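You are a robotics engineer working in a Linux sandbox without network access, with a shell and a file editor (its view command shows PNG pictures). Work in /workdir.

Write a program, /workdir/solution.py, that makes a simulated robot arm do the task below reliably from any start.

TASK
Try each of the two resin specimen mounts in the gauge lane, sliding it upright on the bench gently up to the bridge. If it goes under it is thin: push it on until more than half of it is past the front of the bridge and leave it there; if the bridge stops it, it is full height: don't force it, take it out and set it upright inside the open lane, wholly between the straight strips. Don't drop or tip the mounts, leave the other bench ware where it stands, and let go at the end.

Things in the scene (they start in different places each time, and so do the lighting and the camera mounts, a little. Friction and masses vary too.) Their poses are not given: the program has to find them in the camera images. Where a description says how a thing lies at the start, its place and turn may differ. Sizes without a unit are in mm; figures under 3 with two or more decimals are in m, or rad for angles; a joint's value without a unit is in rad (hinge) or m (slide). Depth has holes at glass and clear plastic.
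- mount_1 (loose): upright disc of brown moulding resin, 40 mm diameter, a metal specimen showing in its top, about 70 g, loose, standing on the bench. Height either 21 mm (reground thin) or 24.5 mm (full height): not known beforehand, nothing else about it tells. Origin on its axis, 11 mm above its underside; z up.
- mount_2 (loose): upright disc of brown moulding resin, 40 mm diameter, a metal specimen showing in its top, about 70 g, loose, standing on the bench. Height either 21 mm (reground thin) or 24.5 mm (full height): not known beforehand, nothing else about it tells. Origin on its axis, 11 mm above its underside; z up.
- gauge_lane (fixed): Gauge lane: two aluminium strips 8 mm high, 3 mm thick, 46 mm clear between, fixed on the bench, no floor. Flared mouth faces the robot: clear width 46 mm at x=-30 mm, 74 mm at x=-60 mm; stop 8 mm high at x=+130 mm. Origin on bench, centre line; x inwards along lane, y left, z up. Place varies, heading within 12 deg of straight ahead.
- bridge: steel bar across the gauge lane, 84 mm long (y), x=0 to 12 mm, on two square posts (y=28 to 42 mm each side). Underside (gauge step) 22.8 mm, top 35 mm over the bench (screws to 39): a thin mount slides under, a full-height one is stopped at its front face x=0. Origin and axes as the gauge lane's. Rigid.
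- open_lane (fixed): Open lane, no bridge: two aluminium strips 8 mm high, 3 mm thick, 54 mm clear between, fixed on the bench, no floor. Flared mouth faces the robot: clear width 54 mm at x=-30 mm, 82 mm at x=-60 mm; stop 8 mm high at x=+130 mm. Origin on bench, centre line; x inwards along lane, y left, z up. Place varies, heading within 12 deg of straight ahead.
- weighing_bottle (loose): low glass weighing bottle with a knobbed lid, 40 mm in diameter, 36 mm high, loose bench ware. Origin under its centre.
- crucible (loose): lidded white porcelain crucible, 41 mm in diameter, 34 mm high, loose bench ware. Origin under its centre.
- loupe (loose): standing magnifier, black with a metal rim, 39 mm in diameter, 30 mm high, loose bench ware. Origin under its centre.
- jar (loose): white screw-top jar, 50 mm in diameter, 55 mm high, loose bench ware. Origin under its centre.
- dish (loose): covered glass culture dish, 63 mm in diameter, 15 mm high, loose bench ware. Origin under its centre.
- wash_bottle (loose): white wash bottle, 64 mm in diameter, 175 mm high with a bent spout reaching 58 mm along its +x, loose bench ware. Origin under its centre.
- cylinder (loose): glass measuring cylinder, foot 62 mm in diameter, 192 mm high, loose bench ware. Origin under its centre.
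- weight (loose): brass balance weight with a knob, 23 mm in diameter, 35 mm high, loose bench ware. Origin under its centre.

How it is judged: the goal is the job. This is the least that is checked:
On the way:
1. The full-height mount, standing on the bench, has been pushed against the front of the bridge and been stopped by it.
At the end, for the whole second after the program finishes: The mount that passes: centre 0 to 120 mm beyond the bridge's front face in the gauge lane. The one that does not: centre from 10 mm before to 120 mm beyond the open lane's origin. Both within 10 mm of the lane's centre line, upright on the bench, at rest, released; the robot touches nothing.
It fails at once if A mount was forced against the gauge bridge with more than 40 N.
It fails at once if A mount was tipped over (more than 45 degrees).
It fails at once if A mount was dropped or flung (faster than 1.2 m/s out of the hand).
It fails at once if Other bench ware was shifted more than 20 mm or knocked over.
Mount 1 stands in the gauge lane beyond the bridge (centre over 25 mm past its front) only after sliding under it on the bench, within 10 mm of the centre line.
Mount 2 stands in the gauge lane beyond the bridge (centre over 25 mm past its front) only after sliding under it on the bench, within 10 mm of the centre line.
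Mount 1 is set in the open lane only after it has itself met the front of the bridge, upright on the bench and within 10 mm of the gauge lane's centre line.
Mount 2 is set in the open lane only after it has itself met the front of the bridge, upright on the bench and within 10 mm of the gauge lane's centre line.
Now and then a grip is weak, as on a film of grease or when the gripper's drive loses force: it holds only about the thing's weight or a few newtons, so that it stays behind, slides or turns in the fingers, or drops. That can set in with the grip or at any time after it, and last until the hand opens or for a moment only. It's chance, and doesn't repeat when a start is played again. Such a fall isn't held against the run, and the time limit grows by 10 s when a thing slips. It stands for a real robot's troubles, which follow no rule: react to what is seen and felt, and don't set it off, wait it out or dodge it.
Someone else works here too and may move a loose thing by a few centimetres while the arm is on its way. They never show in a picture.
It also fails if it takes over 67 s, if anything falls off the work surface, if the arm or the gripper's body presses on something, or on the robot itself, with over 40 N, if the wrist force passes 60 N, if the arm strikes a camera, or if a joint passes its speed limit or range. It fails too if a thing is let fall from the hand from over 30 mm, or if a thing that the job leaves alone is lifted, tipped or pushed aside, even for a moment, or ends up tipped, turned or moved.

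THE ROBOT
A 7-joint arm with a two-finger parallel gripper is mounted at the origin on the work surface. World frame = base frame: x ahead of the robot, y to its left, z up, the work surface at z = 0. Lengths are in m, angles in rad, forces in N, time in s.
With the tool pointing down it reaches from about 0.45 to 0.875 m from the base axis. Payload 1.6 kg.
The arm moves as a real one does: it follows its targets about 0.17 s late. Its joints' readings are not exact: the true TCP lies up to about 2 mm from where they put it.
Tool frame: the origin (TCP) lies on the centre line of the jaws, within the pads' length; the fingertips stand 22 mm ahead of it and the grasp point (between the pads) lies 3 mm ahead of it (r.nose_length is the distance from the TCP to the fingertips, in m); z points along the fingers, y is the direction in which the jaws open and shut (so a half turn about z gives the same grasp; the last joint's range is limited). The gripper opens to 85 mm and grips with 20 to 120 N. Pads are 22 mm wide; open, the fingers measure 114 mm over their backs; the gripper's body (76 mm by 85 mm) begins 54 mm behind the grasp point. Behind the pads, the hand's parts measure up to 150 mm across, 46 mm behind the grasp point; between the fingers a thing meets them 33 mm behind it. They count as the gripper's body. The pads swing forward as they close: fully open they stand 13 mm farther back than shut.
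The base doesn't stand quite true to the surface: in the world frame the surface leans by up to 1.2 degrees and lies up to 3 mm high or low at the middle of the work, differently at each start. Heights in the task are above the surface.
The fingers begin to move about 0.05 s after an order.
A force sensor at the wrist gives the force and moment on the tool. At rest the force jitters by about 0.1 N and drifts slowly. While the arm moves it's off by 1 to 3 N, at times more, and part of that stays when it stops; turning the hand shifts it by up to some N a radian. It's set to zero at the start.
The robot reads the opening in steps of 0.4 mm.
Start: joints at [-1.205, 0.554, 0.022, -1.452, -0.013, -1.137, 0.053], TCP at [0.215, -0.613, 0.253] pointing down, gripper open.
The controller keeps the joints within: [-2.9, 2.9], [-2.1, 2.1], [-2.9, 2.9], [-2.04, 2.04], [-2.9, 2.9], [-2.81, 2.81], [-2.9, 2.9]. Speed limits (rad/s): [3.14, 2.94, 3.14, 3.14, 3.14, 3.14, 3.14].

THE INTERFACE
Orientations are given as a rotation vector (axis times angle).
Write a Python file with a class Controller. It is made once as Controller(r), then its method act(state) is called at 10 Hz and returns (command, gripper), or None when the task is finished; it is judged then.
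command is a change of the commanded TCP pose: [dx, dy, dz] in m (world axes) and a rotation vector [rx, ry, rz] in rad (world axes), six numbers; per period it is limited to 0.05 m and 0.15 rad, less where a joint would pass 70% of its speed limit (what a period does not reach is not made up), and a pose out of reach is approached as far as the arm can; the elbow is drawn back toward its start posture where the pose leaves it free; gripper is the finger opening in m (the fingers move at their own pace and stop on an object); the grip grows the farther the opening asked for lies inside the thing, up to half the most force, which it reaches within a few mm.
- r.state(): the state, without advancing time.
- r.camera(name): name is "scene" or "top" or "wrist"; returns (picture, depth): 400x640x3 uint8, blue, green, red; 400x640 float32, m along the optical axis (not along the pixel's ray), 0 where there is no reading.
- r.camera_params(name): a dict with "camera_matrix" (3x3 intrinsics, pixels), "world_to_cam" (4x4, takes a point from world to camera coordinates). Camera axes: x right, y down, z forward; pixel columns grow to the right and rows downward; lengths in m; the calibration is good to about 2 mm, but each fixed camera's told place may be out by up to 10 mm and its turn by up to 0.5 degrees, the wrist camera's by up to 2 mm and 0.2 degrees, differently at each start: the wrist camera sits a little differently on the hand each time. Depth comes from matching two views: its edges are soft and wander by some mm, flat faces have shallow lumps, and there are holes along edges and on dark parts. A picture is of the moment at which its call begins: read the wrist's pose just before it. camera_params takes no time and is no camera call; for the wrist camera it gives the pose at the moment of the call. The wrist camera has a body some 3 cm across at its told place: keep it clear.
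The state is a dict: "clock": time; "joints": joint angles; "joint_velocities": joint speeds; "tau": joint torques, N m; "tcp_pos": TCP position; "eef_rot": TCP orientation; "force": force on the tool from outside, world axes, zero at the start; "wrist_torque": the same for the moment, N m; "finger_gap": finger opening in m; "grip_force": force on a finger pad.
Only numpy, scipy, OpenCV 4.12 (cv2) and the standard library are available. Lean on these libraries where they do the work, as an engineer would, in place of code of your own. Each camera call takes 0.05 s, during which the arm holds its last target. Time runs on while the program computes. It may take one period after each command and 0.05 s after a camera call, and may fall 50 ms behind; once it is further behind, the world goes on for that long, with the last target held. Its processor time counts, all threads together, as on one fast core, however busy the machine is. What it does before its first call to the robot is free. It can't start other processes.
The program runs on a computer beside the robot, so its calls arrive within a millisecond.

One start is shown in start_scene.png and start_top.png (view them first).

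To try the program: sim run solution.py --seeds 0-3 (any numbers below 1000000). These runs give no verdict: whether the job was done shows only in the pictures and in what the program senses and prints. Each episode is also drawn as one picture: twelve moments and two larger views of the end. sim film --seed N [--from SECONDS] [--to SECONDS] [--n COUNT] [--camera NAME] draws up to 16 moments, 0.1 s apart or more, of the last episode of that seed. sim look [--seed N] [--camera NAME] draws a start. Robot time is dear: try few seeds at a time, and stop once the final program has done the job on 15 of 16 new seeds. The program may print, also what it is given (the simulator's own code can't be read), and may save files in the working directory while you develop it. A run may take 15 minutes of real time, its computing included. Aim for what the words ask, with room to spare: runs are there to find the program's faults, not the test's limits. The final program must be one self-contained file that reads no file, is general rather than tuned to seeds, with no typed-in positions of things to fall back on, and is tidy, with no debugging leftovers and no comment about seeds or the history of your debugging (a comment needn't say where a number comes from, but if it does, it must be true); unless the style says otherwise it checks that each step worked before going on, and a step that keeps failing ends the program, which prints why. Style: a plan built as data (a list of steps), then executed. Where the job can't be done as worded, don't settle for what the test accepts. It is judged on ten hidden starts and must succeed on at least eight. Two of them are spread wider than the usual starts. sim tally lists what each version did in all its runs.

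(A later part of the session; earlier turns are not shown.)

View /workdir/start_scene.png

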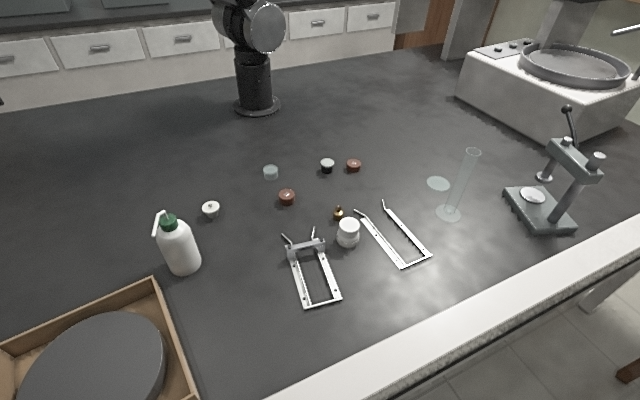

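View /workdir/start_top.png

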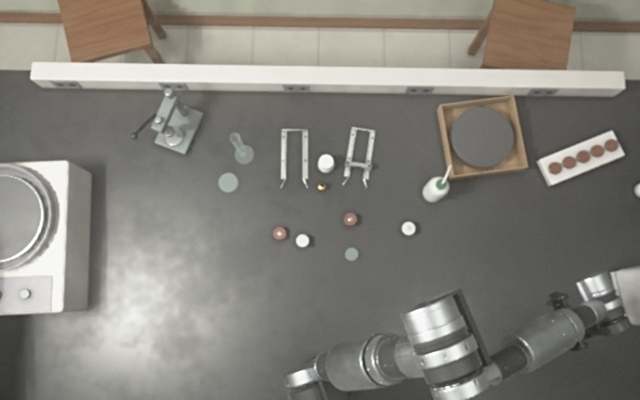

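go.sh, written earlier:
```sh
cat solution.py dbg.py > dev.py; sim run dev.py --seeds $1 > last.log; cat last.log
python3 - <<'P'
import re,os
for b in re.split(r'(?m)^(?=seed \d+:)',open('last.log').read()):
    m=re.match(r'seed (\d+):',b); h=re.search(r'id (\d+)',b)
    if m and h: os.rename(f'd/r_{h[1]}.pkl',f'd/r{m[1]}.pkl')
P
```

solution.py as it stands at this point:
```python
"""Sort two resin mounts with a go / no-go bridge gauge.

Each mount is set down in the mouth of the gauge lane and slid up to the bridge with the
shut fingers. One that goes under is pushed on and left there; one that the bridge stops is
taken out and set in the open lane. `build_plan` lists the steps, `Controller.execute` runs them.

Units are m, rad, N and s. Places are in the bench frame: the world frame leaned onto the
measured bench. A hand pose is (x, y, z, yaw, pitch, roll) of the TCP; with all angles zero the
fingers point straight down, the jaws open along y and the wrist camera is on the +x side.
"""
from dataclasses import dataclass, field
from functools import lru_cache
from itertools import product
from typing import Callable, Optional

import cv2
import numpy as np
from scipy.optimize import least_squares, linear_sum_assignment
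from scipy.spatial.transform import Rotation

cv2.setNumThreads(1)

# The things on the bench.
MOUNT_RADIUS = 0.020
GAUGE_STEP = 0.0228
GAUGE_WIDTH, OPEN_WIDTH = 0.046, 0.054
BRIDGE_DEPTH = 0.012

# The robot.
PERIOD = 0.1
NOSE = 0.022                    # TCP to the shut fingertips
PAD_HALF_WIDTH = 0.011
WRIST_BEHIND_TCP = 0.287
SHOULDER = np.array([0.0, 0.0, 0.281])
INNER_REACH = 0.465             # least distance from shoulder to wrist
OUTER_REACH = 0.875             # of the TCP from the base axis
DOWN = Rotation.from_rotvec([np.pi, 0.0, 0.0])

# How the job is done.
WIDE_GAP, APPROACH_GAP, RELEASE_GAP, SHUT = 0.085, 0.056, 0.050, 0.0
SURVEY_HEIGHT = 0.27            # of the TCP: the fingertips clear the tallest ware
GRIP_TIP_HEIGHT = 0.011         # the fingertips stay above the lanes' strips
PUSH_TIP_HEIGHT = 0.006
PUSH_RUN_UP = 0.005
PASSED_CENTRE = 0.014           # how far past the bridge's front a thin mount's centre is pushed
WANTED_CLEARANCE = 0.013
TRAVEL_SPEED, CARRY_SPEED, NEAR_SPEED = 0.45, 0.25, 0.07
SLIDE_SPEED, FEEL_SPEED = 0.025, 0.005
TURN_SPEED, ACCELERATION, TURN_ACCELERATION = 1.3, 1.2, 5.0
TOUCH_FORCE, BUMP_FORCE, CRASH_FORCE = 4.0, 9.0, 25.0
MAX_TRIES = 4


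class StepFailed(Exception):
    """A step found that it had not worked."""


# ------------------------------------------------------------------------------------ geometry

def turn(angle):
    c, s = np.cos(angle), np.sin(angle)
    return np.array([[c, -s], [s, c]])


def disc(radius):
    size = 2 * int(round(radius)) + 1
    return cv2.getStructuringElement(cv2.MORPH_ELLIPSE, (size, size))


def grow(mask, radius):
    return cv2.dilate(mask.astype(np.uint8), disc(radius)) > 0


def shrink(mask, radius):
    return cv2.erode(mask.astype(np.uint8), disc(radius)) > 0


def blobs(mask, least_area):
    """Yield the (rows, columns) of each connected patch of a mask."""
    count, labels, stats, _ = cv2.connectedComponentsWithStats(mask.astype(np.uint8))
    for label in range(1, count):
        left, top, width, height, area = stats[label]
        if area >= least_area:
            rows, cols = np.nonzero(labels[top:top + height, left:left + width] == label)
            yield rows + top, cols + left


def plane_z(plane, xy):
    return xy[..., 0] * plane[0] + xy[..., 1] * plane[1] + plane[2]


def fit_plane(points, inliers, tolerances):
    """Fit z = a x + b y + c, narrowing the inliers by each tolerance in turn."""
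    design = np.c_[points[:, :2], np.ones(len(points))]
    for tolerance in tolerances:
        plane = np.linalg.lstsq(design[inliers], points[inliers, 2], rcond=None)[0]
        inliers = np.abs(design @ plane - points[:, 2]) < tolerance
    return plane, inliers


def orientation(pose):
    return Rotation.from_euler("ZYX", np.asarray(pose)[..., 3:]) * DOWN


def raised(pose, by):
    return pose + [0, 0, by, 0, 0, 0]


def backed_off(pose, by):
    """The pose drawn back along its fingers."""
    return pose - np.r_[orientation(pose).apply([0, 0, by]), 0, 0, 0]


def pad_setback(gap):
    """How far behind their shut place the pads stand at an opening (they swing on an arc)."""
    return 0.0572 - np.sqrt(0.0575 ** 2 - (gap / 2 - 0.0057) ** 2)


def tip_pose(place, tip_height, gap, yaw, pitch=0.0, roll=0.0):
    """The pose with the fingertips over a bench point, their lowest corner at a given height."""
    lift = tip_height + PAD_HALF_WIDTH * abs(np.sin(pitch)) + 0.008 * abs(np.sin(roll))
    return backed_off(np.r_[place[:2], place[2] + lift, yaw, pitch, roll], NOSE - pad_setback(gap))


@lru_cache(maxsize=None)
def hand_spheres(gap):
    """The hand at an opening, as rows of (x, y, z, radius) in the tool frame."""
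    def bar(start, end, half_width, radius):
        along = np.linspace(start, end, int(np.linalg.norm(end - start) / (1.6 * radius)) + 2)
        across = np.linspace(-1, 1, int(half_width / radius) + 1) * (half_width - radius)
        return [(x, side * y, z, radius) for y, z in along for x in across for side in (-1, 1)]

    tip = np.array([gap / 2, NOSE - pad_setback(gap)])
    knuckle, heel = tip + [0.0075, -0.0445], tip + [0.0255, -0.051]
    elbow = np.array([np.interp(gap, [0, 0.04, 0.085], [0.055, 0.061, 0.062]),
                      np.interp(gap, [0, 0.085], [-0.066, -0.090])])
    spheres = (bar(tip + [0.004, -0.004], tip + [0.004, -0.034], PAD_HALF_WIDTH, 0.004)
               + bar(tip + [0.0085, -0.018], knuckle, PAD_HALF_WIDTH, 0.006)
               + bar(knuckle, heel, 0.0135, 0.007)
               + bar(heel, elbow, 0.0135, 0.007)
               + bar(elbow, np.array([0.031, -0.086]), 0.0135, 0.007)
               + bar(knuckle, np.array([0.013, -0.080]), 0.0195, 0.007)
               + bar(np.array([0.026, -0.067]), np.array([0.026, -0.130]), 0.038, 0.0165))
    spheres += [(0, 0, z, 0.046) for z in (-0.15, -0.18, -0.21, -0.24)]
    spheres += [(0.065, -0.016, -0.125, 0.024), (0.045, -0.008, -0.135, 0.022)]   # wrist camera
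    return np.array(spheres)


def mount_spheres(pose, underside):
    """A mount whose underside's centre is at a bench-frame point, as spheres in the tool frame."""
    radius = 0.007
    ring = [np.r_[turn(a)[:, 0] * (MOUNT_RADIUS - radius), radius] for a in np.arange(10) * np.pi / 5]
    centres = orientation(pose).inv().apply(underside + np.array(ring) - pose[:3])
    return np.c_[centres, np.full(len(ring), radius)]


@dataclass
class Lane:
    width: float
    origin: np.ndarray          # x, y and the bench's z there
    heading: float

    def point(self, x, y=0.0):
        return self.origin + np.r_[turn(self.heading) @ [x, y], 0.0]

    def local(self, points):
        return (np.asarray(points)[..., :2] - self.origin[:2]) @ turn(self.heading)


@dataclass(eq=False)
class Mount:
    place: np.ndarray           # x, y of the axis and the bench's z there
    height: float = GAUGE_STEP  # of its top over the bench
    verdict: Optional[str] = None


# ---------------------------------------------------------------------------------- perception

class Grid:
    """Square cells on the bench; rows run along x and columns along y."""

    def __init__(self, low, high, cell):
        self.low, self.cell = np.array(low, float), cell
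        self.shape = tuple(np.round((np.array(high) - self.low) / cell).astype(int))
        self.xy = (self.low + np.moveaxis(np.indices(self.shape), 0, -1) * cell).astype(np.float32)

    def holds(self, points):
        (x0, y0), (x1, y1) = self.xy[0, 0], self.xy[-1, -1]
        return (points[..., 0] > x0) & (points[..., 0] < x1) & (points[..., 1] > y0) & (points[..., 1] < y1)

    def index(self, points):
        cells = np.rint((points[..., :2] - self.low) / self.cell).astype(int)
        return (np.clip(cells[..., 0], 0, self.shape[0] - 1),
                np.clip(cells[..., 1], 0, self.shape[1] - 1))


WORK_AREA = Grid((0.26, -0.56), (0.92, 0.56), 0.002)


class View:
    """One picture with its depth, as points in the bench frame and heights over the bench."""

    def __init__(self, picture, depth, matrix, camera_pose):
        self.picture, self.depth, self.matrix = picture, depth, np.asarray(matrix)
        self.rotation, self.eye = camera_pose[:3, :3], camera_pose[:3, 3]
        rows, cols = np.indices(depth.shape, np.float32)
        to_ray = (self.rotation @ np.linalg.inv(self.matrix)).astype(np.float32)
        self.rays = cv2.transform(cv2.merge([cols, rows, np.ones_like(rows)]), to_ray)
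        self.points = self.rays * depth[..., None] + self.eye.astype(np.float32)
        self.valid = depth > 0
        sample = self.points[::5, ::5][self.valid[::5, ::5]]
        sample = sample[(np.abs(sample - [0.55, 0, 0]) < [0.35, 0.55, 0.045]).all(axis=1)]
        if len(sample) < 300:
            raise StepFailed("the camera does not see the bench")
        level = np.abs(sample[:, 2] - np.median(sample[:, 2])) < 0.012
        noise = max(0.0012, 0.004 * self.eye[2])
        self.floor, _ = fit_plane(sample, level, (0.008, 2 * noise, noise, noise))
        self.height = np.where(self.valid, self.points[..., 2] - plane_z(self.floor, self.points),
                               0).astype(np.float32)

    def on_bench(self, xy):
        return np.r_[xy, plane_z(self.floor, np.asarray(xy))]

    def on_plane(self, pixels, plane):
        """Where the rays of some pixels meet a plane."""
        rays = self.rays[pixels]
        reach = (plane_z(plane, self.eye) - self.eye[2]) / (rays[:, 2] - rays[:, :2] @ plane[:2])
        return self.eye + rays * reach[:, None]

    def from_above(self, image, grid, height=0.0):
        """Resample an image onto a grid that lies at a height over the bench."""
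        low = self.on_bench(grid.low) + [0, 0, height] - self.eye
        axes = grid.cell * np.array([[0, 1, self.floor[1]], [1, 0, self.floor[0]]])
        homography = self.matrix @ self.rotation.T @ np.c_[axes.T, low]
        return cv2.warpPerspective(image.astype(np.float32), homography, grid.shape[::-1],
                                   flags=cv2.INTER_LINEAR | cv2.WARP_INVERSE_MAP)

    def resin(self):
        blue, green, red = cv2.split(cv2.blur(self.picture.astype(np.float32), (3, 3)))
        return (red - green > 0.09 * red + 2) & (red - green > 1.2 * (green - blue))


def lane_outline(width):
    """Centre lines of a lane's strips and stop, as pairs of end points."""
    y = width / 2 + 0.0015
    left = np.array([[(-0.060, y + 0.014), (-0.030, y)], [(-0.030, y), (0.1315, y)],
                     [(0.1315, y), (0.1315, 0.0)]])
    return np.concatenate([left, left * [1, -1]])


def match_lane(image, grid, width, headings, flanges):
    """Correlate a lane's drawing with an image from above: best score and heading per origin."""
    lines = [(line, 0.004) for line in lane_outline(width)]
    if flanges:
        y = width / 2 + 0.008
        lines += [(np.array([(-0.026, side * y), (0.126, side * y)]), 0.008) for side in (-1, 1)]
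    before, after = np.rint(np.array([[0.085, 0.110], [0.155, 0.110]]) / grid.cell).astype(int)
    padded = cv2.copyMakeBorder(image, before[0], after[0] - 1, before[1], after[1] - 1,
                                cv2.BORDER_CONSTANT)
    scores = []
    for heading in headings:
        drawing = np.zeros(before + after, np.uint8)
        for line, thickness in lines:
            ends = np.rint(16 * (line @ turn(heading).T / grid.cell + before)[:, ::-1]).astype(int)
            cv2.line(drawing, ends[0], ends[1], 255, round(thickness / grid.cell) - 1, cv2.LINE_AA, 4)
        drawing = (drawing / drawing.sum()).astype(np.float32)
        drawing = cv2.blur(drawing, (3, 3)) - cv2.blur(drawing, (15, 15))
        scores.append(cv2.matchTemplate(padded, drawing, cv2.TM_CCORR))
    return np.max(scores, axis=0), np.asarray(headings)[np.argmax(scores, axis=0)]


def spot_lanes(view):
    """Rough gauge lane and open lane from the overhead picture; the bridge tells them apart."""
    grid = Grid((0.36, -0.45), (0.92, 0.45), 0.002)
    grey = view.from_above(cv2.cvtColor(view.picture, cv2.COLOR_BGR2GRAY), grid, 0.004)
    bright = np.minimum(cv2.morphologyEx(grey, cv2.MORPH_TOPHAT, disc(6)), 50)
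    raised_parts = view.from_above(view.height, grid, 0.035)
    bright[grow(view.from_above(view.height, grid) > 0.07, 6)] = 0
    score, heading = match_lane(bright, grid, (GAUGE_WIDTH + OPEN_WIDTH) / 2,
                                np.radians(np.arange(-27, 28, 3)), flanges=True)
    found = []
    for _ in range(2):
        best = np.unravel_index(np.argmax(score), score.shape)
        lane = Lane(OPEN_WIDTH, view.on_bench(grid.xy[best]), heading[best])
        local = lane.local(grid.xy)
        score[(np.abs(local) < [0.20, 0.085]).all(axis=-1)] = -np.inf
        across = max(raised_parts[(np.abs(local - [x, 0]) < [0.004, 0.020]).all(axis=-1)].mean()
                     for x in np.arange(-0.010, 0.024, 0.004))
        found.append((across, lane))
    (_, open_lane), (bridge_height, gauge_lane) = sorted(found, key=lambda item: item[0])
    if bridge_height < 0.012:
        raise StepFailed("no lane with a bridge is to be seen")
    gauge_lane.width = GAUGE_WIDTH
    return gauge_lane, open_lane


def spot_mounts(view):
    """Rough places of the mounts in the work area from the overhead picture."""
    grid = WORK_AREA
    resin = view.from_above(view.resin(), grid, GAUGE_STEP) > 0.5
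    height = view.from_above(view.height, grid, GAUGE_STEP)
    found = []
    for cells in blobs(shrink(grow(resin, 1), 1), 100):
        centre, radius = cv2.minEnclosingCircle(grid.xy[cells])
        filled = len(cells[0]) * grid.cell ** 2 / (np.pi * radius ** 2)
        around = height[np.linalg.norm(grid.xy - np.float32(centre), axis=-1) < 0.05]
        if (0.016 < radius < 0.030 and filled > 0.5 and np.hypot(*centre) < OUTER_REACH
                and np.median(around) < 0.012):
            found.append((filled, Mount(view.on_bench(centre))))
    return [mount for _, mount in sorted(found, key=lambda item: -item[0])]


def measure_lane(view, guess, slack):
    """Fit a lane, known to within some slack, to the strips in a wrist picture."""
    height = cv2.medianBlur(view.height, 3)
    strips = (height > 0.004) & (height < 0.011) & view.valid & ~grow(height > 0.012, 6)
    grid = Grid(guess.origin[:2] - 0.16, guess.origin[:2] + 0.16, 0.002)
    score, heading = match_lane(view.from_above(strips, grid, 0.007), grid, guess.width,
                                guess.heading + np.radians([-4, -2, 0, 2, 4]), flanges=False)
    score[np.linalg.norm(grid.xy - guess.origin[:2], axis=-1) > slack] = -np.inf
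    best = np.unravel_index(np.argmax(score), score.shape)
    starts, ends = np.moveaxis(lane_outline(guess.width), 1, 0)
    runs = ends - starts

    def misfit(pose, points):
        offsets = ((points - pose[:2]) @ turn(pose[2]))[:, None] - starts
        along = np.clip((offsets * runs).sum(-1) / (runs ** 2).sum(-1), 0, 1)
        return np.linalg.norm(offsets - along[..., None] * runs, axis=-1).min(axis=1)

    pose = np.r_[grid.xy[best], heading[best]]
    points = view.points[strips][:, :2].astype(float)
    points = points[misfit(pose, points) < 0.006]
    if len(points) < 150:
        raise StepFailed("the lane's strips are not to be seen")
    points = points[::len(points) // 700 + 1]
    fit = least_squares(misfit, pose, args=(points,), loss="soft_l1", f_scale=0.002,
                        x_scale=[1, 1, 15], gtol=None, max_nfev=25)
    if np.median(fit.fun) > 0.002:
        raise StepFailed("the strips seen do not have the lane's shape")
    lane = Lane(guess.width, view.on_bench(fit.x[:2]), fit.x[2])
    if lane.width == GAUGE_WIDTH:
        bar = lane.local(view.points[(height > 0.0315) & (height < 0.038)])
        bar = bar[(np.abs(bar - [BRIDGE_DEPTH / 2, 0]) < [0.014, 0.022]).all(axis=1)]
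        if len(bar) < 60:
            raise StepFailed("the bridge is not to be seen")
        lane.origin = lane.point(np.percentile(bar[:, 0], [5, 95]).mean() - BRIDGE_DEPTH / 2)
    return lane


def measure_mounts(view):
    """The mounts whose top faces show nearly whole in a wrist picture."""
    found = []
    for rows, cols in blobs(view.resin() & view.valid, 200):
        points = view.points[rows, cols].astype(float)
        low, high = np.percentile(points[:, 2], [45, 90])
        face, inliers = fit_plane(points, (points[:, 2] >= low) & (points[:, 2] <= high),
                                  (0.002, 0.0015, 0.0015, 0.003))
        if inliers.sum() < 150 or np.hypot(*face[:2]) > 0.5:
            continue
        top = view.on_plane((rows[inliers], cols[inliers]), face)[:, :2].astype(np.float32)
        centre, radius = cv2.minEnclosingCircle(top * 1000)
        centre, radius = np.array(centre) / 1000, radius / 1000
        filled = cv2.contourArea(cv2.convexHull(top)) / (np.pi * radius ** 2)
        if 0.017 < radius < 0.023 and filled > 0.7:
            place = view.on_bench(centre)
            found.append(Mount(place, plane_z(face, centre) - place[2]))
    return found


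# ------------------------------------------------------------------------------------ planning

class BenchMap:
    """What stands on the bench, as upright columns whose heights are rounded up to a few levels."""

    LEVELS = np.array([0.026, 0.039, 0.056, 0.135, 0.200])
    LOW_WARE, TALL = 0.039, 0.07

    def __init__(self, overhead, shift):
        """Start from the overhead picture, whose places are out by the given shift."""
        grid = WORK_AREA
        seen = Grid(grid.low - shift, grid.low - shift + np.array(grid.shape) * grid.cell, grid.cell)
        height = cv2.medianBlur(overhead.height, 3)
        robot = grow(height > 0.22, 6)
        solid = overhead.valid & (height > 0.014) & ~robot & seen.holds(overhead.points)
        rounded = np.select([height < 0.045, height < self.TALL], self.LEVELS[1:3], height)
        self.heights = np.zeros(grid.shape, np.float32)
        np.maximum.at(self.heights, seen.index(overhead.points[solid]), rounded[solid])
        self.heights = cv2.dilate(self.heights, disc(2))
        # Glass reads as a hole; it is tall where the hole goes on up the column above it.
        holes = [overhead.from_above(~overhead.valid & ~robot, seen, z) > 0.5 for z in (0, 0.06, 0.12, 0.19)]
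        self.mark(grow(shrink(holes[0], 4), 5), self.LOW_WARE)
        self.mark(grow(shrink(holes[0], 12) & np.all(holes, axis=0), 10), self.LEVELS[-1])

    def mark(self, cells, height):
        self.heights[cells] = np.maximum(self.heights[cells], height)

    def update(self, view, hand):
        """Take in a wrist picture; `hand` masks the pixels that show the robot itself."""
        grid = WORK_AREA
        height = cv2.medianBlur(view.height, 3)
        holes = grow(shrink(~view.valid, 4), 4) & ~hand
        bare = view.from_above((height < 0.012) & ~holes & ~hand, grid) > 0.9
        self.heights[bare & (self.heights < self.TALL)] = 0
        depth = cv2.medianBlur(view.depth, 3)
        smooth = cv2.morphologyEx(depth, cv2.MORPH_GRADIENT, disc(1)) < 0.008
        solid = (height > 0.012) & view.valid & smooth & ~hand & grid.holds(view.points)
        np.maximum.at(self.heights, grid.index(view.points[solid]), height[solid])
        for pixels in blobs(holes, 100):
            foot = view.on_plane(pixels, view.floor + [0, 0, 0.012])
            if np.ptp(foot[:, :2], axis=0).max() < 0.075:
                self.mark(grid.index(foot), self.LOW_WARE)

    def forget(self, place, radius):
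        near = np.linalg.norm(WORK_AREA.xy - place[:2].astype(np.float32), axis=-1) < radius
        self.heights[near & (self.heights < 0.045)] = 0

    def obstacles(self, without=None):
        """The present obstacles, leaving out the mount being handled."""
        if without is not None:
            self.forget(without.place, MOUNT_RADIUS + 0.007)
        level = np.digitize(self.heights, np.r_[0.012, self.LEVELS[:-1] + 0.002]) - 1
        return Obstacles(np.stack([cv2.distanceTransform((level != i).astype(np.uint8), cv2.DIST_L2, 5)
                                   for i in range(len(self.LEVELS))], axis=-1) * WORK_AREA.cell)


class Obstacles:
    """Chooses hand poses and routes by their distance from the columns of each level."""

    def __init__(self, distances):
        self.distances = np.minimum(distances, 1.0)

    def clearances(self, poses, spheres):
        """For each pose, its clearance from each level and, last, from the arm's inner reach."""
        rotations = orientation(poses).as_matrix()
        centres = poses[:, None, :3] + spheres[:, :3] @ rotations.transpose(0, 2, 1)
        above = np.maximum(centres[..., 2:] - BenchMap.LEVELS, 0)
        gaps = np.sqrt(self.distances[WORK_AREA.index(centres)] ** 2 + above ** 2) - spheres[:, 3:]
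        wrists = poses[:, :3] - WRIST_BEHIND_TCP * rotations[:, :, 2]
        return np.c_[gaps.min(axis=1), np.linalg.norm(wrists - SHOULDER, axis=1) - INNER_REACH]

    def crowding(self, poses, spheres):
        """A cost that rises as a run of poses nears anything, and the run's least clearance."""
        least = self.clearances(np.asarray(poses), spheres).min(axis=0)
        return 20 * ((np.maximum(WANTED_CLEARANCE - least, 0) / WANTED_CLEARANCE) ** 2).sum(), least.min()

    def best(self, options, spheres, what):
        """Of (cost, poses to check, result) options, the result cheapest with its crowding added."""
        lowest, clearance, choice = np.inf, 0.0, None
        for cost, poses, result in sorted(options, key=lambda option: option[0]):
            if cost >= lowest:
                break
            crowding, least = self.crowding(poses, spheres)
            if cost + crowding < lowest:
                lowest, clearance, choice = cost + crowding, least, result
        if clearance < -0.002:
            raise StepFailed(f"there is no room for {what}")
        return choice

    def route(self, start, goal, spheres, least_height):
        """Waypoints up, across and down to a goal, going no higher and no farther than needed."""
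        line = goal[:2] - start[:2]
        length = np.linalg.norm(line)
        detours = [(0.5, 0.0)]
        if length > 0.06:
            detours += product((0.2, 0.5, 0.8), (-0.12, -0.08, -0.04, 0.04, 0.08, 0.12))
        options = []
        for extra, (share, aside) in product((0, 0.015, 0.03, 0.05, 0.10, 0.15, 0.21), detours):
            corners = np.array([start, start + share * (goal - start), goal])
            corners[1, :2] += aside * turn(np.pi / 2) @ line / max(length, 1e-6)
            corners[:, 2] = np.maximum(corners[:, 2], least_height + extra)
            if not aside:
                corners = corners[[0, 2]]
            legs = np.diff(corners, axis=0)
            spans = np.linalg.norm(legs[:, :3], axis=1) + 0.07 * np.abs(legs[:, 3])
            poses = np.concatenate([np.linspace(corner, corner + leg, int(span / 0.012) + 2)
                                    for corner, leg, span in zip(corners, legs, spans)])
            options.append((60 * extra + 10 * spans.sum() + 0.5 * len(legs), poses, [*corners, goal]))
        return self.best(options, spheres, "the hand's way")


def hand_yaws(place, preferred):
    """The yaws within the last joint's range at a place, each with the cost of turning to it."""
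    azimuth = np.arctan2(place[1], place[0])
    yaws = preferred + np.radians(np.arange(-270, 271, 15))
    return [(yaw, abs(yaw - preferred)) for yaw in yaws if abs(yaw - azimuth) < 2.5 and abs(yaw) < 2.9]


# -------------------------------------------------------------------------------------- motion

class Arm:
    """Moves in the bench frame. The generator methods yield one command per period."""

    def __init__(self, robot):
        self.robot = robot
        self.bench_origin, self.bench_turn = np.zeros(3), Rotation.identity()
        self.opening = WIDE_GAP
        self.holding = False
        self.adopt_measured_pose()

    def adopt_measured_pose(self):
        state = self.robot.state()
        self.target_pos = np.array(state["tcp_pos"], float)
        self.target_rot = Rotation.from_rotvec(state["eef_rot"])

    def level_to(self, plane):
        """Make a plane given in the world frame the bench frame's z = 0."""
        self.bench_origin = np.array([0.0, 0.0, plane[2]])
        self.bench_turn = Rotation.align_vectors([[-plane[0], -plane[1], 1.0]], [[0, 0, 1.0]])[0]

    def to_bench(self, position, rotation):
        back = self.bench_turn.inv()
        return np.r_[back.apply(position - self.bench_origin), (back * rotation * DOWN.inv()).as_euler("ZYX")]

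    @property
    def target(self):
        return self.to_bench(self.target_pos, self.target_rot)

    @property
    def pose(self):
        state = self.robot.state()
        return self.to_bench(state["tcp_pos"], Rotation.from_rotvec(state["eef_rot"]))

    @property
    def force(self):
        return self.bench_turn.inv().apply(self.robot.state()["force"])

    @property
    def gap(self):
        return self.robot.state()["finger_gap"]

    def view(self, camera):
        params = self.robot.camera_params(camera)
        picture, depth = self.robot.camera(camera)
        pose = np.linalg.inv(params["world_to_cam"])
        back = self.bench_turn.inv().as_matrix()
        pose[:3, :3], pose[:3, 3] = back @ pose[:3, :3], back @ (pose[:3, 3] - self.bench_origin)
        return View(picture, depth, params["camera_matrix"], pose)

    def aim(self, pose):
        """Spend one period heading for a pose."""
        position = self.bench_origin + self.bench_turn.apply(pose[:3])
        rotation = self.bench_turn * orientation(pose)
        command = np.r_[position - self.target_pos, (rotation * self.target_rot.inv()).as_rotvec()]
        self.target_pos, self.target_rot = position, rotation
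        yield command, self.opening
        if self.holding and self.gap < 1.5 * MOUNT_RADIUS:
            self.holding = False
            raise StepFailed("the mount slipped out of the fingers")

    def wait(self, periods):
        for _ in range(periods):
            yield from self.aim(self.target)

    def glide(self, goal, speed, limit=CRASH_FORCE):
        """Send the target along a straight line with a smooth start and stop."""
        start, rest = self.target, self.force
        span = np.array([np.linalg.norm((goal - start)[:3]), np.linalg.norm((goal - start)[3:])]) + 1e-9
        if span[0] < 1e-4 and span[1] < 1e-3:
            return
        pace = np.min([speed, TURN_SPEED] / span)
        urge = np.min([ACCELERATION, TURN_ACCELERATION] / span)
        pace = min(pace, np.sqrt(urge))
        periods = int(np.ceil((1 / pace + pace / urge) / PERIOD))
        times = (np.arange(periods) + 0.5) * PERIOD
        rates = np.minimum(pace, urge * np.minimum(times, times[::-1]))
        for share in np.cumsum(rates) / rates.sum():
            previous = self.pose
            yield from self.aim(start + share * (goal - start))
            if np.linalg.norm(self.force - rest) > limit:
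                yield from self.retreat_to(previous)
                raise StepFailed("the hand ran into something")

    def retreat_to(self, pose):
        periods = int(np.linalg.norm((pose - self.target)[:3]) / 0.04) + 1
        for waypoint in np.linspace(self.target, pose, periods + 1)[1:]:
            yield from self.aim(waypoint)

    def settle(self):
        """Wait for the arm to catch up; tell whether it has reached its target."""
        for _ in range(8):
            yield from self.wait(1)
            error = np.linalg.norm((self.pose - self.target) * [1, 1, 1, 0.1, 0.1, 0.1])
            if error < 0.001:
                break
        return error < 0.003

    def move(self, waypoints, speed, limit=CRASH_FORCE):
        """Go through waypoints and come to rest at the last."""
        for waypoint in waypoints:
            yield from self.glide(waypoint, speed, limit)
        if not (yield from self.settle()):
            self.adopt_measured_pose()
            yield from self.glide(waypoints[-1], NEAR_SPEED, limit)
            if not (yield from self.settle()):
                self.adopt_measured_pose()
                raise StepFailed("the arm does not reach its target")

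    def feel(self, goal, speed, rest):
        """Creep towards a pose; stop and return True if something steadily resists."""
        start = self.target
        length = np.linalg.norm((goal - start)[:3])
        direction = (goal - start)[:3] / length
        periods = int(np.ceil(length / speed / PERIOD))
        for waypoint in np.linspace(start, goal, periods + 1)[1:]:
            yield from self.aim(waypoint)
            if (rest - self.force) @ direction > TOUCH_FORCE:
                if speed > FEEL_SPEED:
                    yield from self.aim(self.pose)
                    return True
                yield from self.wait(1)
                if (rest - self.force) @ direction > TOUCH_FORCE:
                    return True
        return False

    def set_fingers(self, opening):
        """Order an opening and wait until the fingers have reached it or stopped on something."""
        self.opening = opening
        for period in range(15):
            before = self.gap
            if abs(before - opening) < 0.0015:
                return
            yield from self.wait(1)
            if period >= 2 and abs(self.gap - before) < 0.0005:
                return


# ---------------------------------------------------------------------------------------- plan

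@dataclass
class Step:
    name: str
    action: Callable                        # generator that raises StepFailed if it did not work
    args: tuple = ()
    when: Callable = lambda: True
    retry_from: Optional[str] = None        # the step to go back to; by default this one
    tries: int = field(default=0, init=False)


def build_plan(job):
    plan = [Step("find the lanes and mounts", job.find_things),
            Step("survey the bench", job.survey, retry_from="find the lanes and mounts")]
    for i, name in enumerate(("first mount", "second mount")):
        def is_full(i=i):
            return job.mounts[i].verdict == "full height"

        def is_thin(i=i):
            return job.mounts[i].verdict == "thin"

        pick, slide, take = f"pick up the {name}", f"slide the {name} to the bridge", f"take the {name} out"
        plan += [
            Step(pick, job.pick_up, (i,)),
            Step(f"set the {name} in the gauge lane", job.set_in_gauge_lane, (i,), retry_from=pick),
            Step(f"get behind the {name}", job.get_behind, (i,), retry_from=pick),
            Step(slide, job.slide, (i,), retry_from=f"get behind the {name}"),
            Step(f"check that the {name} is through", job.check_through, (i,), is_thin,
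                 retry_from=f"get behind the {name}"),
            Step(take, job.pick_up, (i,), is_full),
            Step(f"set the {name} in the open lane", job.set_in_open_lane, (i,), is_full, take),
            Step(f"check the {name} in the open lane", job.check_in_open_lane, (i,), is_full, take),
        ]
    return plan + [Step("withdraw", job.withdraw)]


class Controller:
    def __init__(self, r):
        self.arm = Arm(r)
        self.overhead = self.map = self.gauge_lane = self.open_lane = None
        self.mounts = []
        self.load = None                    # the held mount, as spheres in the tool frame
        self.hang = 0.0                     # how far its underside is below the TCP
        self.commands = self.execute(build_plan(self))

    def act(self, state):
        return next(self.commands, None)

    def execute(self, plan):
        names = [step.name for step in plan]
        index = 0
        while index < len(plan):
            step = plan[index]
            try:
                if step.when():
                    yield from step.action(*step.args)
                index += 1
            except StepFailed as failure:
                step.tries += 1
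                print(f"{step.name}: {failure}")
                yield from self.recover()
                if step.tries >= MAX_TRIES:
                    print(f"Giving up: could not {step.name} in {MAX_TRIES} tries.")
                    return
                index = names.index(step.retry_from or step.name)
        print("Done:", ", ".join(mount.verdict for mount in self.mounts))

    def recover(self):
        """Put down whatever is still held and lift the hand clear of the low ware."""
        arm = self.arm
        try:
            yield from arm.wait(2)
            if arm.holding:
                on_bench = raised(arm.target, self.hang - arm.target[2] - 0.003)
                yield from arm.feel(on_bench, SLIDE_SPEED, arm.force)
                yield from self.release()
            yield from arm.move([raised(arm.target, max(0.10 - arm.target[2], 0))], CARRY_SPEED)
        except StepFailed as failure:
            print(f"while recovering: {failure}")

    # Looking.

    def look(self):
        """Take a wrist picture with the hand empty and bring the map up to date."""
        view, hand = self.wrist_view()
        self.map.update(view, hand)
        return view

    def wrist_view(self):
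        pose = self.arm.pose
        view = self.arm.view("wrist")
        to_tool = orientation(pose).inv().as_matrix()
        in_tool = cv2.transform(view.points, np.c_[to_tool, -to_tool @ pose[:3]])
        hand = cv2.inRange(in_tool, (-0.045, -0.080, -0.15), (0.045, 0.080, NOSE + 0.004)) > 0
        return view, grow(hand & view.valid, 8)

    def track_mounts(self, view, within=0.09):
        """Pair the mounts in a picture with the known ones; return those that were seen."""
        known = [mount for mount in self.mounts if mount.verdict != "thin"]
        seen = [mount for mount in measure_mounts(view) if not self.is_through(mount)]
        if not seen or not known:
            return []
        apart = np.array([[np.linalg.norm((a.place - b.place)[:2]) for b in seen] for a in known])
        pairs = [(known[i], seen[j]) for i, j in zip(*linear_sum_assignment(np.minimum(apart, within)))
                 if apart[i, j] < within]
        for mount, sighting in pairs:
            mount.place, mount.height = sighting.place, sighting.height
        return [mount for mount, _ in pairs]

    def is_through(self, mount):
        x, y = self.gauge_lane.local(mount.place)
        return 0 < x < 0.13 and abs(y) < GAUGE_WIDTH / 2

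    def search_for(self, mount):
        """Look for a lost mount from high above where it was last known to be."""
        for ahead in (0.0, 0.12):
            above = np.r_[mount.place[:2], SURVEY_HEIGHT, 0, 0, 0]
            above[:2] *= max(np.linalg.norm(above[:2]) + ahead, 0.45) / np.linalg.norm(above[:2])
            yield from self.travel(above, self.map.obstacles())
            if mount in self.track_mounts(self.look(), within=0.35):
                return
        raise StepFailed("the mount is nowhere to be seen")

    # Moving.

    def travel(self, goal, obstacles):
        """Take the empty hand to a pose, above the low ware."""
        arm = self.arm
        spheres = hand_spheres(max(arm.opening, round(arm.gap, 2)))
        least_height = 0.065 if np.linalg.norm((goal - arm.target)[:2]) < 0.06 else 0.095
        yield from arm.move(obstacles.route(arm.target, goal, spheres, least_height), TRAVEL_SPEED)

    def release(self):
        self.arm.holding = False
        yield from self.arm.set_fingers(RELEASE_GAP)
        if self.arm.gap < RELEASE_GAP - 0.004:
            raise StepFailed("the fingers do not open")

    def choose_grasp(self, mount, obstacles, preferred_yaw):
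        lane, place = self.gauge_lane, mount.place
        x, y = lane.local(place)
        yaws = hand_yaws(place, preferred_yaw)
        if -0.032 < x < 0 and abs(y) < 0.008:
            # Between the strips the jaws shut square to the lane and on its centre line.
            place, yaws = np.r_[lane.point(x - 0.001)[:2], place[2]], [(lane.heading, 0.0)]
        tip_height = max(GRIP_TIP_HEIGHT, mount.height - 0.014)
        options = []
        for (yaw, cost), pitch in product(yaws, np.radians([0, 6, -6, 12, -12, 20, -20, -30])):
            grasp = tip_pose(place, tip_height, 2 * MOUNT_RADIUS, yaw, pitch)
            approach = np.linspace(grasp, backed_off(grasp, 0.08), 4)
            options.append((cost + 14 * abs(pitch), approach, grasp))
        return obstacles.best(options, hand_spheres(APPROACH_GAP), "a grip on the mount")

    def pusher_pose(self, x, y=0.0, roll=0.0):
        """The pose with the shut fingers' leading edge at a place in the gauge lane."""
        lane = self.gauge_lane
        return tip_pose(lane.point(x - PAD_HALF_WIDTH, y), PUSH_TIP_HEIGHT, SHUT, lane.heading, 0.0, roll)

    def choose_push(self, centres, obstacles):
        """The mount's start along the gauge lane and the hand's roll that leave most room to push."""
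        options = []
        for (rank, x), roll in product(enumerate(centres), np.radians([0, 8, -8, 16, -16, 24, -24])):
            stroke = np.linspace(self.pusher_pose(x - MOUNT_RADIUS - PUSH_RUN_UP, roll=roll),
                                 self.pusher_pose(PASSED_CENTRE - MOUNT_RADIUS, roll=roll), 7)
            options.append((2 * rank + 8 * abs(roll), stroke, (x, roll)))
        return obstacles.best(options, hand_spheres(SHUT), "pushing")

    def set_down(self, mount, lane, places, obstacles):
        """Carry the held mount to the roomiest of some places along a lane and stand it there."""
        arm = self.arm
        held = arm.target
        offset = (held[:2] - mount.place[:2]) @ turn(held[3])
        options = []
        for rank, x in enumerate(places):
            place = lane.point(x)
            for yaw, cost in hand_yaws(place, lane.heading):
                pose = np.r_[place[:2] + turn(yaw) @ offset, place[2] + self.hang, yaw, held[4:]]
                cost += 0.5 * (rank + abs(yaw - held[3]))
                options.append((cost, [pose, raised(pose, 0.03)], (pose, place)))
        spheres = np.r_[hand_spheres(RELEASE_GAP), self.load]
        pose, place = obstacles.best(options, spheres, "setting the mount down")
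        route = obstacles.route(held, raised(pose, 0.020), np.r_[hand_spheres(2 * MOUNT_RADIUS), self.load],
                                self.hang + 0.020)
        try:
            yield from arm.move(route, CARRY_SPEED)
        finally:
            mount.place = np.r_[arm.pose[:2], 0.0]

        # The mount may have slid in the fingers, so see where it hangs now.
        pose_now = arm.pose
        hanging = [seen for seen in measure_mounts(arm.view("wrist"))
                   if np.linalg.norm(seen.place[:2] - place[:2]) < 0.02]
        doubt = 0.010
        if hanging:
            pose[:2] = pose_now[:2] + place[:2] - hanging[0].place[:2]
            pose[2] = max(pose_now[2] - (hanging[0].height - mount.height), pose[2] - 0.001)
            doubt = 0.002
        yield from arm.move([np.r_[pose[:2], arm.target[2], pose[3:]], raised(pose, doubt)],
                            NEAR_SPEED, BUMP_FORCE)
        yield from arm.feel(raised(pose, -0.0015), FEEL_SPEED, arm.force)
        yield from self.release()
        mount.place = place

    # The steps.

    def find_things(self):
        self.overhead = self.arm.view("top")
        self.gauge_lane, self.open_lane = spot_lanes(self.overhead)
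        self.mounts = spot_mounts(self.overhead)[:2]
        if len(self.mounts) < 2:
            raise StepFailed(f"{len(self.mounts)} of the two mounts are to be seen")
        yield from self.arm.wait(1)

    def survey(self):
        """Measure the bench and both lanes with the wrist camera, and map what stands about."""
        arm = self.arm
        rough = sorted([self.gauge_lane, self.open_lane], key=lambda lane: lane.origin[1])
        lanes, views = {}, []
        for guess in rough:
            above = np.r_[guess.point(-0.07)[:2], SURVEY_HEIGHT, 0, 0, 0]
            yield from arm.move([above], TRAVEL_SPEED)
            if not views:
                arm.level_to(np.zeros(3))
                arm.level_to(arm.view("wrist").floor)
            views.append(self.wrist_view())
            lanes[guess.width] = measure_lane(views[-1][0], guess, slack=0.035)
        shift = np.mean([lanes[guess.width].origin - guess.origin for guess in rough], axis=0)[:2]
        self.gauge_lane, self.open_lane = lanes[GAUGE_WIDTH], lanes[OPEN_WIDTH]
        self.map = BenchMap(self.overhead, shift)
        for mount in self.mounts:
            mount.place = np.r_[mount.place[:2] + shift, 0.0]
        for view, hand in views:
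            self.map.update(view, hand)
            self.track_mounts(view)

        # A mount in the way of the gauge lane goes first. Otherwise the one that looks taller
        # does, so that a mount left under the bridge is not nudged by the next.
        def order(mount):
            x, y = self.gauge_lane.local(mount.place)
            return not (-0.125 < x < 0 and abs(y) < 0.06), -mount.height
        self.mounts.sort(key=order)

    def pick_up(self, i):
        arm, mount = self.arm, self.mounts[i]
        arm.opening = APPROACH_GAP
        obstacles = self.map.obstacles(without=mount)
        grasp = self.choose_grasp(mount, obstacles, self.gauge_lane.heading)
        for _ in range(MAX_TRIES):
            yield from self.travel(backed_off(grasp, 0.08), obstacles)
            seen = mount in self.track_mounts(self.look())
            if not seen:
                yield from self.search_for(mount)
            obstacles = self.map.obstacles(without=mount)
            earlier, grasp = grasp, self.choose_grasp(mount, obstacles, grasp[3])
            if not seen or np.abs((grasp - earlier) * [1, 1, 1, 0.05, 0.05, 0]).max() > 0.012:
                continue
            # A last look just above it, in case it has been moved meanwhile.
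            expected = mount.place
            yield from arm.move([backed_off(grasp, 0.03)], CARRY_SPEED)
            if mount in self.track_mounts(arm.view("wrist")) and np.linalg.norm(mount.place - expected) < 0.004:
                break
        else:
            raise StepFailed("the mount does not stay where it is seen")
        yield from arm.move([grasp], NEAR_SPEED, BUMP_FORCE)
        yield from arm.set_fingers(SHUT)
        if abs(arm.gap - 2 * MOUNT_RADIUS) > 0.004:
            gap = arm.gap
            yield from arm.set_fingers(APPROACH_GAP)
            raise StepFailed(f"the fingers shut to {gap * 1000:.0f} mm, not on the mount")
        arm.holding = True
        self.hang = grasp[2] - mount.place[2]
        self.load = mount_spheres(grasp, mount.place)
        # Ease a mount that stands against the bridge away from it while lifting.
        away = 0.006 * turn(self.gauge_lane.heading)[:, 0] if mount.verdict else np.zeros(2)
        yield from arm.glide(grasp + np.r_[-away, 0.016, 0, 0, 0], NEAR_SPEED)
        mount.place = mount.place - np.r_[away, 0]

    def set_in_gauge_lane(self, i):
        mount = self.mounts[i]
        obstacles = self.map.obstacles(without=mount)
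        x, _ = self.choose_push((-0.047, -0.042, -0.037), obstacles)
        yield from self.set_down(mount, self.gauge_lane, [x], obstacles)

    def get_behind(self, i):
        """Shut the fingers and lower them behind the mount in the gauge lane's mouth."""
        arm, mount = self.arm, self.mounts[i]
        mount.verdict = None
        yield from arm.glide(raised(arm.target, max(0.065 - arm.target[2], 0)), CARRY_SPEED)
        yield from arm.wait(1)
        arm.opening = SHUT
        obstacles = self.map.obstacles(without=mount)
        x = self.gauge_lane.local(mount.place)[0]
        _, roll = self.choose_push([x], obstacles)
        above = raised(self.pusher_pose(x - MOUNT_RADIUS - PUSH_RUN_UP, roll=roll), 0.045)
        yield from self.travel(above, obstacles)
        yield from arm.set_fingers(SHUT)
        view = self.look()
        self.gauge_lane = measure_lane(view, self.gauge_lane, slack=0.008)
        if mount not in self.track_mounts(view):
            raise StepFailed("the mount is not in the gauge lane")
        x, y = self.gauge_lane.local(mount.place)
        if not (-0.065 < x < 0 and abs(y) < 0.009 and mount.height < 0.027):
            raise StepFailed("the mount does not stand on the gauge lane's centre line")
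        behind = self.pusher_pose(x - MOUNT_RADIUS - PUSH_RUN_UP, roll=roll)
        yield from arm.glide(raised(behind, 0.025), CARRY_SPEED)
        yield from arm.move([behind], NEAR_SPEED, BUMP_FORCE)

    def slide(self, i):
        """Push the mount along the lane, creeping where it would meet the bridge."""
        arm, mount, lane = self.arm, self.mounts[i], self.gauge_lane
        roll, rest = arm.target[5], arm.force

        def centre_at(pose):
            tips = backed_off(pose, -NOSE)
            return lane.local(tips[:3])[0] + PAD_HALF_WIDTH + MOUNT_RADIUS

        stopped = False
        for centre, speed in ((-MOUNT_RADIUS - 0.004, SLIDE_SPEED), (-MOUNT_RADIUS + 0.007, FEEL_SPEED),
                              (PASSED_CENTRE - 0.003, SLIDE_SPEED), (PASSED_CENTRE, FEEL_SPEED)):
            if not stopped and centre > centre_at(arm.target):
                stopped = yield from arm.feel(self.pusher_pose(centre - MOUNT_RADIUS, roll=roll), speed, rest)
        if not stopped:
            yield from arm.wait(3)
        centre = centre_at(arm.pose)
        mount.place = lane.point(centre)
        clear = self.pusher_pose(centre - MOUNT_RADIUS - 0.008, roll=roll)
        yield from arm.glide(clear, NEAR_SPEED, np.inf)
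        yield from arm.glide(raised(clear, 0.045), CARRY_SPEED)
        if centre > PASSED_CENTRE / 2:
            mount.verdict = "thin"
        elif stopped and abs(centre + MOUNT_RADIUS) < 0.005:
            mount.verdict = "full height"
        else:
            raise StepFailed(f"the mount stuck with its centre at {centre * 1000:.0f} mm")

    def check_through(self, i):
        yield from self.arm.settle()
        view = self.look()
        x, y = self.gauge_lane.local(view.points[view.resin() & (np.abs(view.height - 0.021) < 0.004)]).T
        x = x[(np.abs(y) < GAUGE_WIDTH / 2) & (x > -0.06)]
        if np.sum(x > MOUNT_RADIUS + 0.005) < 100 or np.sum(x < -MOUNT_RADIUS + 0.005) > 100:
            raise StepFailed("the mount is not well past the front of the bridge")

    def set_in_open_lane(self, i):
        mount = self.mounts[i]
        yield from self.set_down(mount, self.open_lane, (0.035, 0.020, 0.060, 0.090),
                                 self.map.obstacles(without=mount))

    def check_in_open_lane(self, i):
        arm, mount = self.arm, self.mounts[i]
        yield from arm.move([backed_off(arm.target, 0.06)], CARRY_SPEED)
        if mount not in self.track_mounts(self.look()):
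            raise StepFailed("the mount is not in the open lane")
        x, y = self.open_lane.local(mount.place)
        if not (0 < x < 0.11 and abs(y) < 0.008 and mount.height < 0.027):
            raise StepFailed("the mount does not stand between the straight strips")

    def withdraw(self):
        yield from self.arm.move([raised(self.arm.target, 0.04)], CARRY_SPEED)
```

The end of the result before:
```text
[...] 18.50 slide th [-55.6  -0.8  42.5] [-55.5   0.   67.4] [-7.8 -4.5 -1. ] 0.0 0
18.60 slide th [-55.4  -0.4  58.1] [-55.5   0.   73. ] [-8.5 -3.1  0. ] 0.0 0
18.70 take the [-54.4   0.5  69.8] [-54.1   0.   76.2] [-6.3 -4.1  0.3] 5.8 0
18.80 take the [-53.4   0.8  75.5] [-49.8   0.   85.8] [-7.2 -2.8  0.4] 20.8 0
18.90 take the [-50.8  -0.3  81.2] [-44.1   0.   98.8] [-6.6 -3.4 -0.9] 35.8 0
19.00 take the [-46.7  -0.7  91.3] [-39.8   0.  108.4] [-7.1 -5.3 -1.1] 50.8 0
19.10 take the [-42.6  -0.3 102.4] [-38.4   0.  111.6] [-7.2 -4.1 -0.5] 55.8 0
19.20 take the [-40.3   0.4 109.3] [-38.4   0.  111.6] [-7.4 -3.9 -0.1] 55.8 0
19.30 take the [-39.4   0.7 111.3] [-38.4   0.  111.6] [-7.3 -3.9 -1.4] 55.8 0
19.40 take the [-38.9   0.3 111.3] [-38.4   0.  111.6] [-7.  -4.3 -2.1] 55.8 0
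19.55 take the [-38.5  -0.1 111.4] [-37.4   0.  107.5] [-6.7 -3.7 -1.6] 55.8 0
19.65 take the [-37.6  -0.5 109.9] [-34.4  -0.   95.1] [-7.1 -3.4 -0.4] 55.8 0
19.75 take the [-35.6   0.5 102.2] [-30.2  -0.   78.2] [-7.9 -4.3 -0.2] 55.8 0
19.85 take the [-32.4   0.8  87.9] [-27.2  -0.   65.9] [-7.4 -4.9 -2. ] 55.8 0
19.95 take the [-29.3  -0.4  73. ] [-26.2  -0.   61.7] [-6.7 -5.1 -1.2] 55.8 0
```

```bash
cd /workdir; cat > ed.py <<'E'
s=open('solution.py').read()
def rep(a,b):
    global s
    assert s.count(a)==1,a
    s=s.replace(a,b)
def save(): open('solution.py','w').write(s)
E
python3 - <<'E'
from ed import *
rep("""        yield from arm.set_fingers(SHUT)
        if abs(arm.gap - 2 * MOUNT_RADIUS) > 0.004:
""","""        for opening in (0.044, 0.041, 0.039, 0.037):    # ease onto it, then grip
            arm.opening = opening
            yield from arm.wait(1)
        yield from arm.set_fingers(SHUT)
        if not 0.034 < arm.gap < 0.043:
""")
rep("if period >= 2 and","if period >= 1 and")
rep("0.025, 0.005\n","0.030, 0.007\n")
rep("((-MOUNT_RADIUS - 0.004, SLIDE_SPEED), (-MOUNT_RADIUS + 0.007, FEEL_SPEED),","((-MOUNT_RADIUS - 0.004, SLIDE_SPEED), (-MOUNT_RADIUS + 0.010, FEEL_SPEED),")
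rep("abs(centre + MOUNT_RADIUS) < 0.005","abs(centre + MOUNT_RADIUS) < 0.008")
save()
E
bash go.sh 5; bash go.sh 19;  bash go.sh 14
```

```text
seed 5: ran (54.23 s, 0.33 s of it while the program computed)
  peaks (forces smoothed over 0.04 s; joint_speed as a share of its limit): {'wrist_N': 9.35, 'joint_speed': 0.39}
  printed:
      0.3 find the lanes and mounts          ang [-70.6   0.1  -0. ] 
          mount 1 off by 6 at 4.9
      4.9 survey the bench                   ang [-0.  -0.1 -0. ] 
     12.1 pick up the first mount            ang [ 40.3 -12.1   0.2] loc [-136.4 -144.2] h 24.5 
     16.4 set the first mount in the gauge l ang [ -4.7 -12.1  -0. ] loc [-47.   0.] h 24.5 
     19.6 get behind the first mount         ang [-4.6 -0.1  8. ] loc [-48.8  -1.1] h 24.4 
          feel 0.007 True left 8.9 F [-6.7  0.9  5.9]
     22.3 slide the first mount to the bridg ang [-4.6 -0.1  8.1] loc [-18.9   0. ] h 24.4 full height
     27.2 take the first mount out           ang [-4.6 -0.1  0. ] loc [-24.2  -0.1] h 24.5 full height
     31.8 set the first mount in the open la ang [-10.2  -0.1  -0. ] loc [35.  0.] h 24.5 full height
     32.6 check the first mount in the open  ang [-10.2  -0.1   0. ] loc [34.6 -0.6] h 24.4 full height
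     38.2 pick up the second mount           ang [25.4  0.1 -0. ] loc [-193.4  380. ] h 21.0 
     42.9 set the second mount in the gauge  ang [-4.6 -0.1 -0. ] loc [-47.  -0.] h 21.0 
     46.2 get behind the second mount        ang [-4.7 -0.1  0. ] loc [-47.2  -0.4] h 21.0 
     51.3 slide the second mount to the brid ang [-4.6 -0.1 -0. ] loc [14.1  0. ] h 21.0 thin
     52.1 check that the second mount is thr ang [-4.8 -0.1  0. ] loc [14.1  0. ] h 21.0 thin
     52.9 withdraw                           ang [-4.7 -0.1 -0. ] 
    Done: full height, thin
    id 58994052
seed 5 drawn, picture: /workdir/pics/film_29_5.png
1 run
seed 19: stopped at 67.00 s: out of time (67.0 s, 0.24 s of it while the program computed)
  peaks (forces smoothed over 0.04 s; joint_speed as a share of its limit): {'wrist_N': 25.03, 'joint_speed': 0.66}
  printed:
      0.3 find the lanes and mounts          ang [-70.6   0.1   0. ] 
          mount 0 off by 5 at 4.4
      4.5 survey the bench                   ang [-0.  -0.1 -0. ] 
      8.5 pick up the first mount            ang [-10.    6.1  -0. ] loc [-237.4  253.8] h 24.5 
          tight pushing [29.2  5.5 85.9 13.  31.4 99. ]
          feel 0.007 True left 1.4 F [-0.2  1.   8.9]
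     12.9 set the first mount in the gauge l ang [35.1  6.   0. ] loc [-47.   0.] h 24.5 
          tight pushing [29.2  5.5 85.9 13.  31.4 99. ]
     16.3 get behind the first mount         ang [-9.9 -0.  -8. ] loc [-48.    0.2] h 24.5 
          feel 0.007 True left 7.0 F [-6.6  2.4  6.1]
     19.4 slide the first mount to the bridg ang [-9.9 -0.  -8. ] loc [-17.1  -0. ] h 24.5 full height
          tight a grip on the mount [10.6 10.   8.5  3.  21.8 10.3]
          tight a grip on the mount [12.  10.8 63.   3.  19.4 10.7]
          tight a grip on the mount [19.6 13.6 63.2  3.  20.2  7.5]
          tight a grip on the mount [14.8 14.  63.6  3.  19.4  8.2]
          tight a grip on the mount [13.6 14.  63.2  3.  19.4  7.6]
    take the first mount out: the mount does not stay where it is seen
          tight a grip on the mount [13.6 14.  63.2  3.  19.4  7.6]
          tight a grip on the mount [71.5 12.8 63.6  3.  19.4  7.7]
          tight a grip on the mount [72.1 14.  63.6  3.  19.4  7.7]
          tight a grip on the mount [71.5 14.  63.2  3.  19.4  7.4]
          tight a grip on the mount [12.  10.4 63.   3.  18.6 10.5]
    take the first mount out: the mount does not stay where it is seen
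          tight a grip on the mount [12.  10.4 63.   3.  18.6 10.5]
          tight a grip on the mount [10.4 10.8 63.   3.  18.6 10.8]
     54.2 take the first mount out           ang [ -9.6 -29.7   0.1] loc [-22.1   1.5] h 24.5 full height
     59.7 set the first mount in the open la ang [-13.7 -29.7   0.2] loc [35.  0.] h 24.5 full height
     61.0 check the first mount in the open  ang [-13.7 -29.6   0.1] loc [35.4  0.5] h 24.5 full height
          mount 1 off by 6 at 63.3
     66.8 pick up the second mount           ang [20.2 12.5  0.3] loc [-383.6  430.7] h 21.0 
    Exception ignored in: <generator object build_plan.<locals>.wrap at 0x7fc3c11df740>
    Traceback (most recent call last):
      File "/workdir/dev.py", line 1001, in wrap
        yield from _f(*a)
      File "/workdir/dev.py", line 912, in set_in_gauge_lane
        yield from self.set_down(mount, self.gauge_lane, [x], obstacles)
      File "/workdir/dev.py", line 814, in set_down
        mount.place = np.r_[arm.pose[:2], 0.0]
      File "/workdir/dev.py", line 520, in pose
        state = self.robot.state()
    Over: closed
seed 19 drawn, picture: /workdir/pics/film_30_19.png
1 run
seed 14: ran (46.05 s, 0.4 s of it while the program computed)
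  peaks (forces smoothed over 0.04 s; joint_speed as a share of its limit): {'wrist_N': 21.68, 'joint_speed': 0.31}
  printed:
      0.3 find the lanes and mounts          ang [-70.6   0.    0. ] 
          mount 1 off by 4 at 4.7
          mount 0 off by 7 at 4.8
      4.8 survey the bench                   ang [-0. -0. -0.] 
      8.8 pick up the first mount            ang [-6.4  0.1 -0. ] loc [-81.6 151.8] h 24.5 
          feel 0.007 True left 1.5 F [-1.1  0.1  7.8]
     12.7 set the first mount in the gauge l ang [ 8.6 -0.1 -0. ] loc [-47.   0.] h 24.5 
     15.1 get behind the first mount         ang [ 8.6 -0.  -8. ] loc [-48.4   0.9] h 24.5 
          feel 0.007 True left 6.6 F [-7.3  0.1  6. ]
     18.3 slide the first mount to the bridg ang [ 8.6 -0.  -8. ] loc [-16.6  -0. ] h 24.5 full height
     21.8 take the first mount out           ang [ 8.6 -0.  -0.1] loc [-24.7   0.6] h 24.5 full height
     25.8 set the first mount in the open la ang [ 5.5 -0.  -0. ] loc [35.  0.] h 24.5 full height
     26.6 check the first mount in the open  ang [ 5.5 -0.1 -0. ] loc [33.9  0.3] h 24.4 full height
     31.3 pick up the second mount           ang [ 8.5  0.1 -0.1] loc [-223.2  333.7] h 21.0 
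     36.1 set the second mount in the gauge  ang [ 8.6 -0.1 -0. ] loc [-47.   0.] h 21.0 
     38.5 get behind the second mount        ang [ 8.6 -0.  -0. ] loc [-48.    0.4] h 21.0 
     43.9 slide the second mount to the brid ang [ 8.7 -0.  -0. ] loc [13.9 -0. ] h 21.0 thin
     44.1 check that the second mount is thr ang [ 8.6 -0.1 -0. ] loc [13.9 -0. ] h 21.0 thin
     44.7 withdraw                           ang [ 8.6 -0.2 -0. ] 
    Done: full height, thin
    id 83129275
seed 14 drawn, picture: /workdir/pics/film_31_14.png
1 run
```

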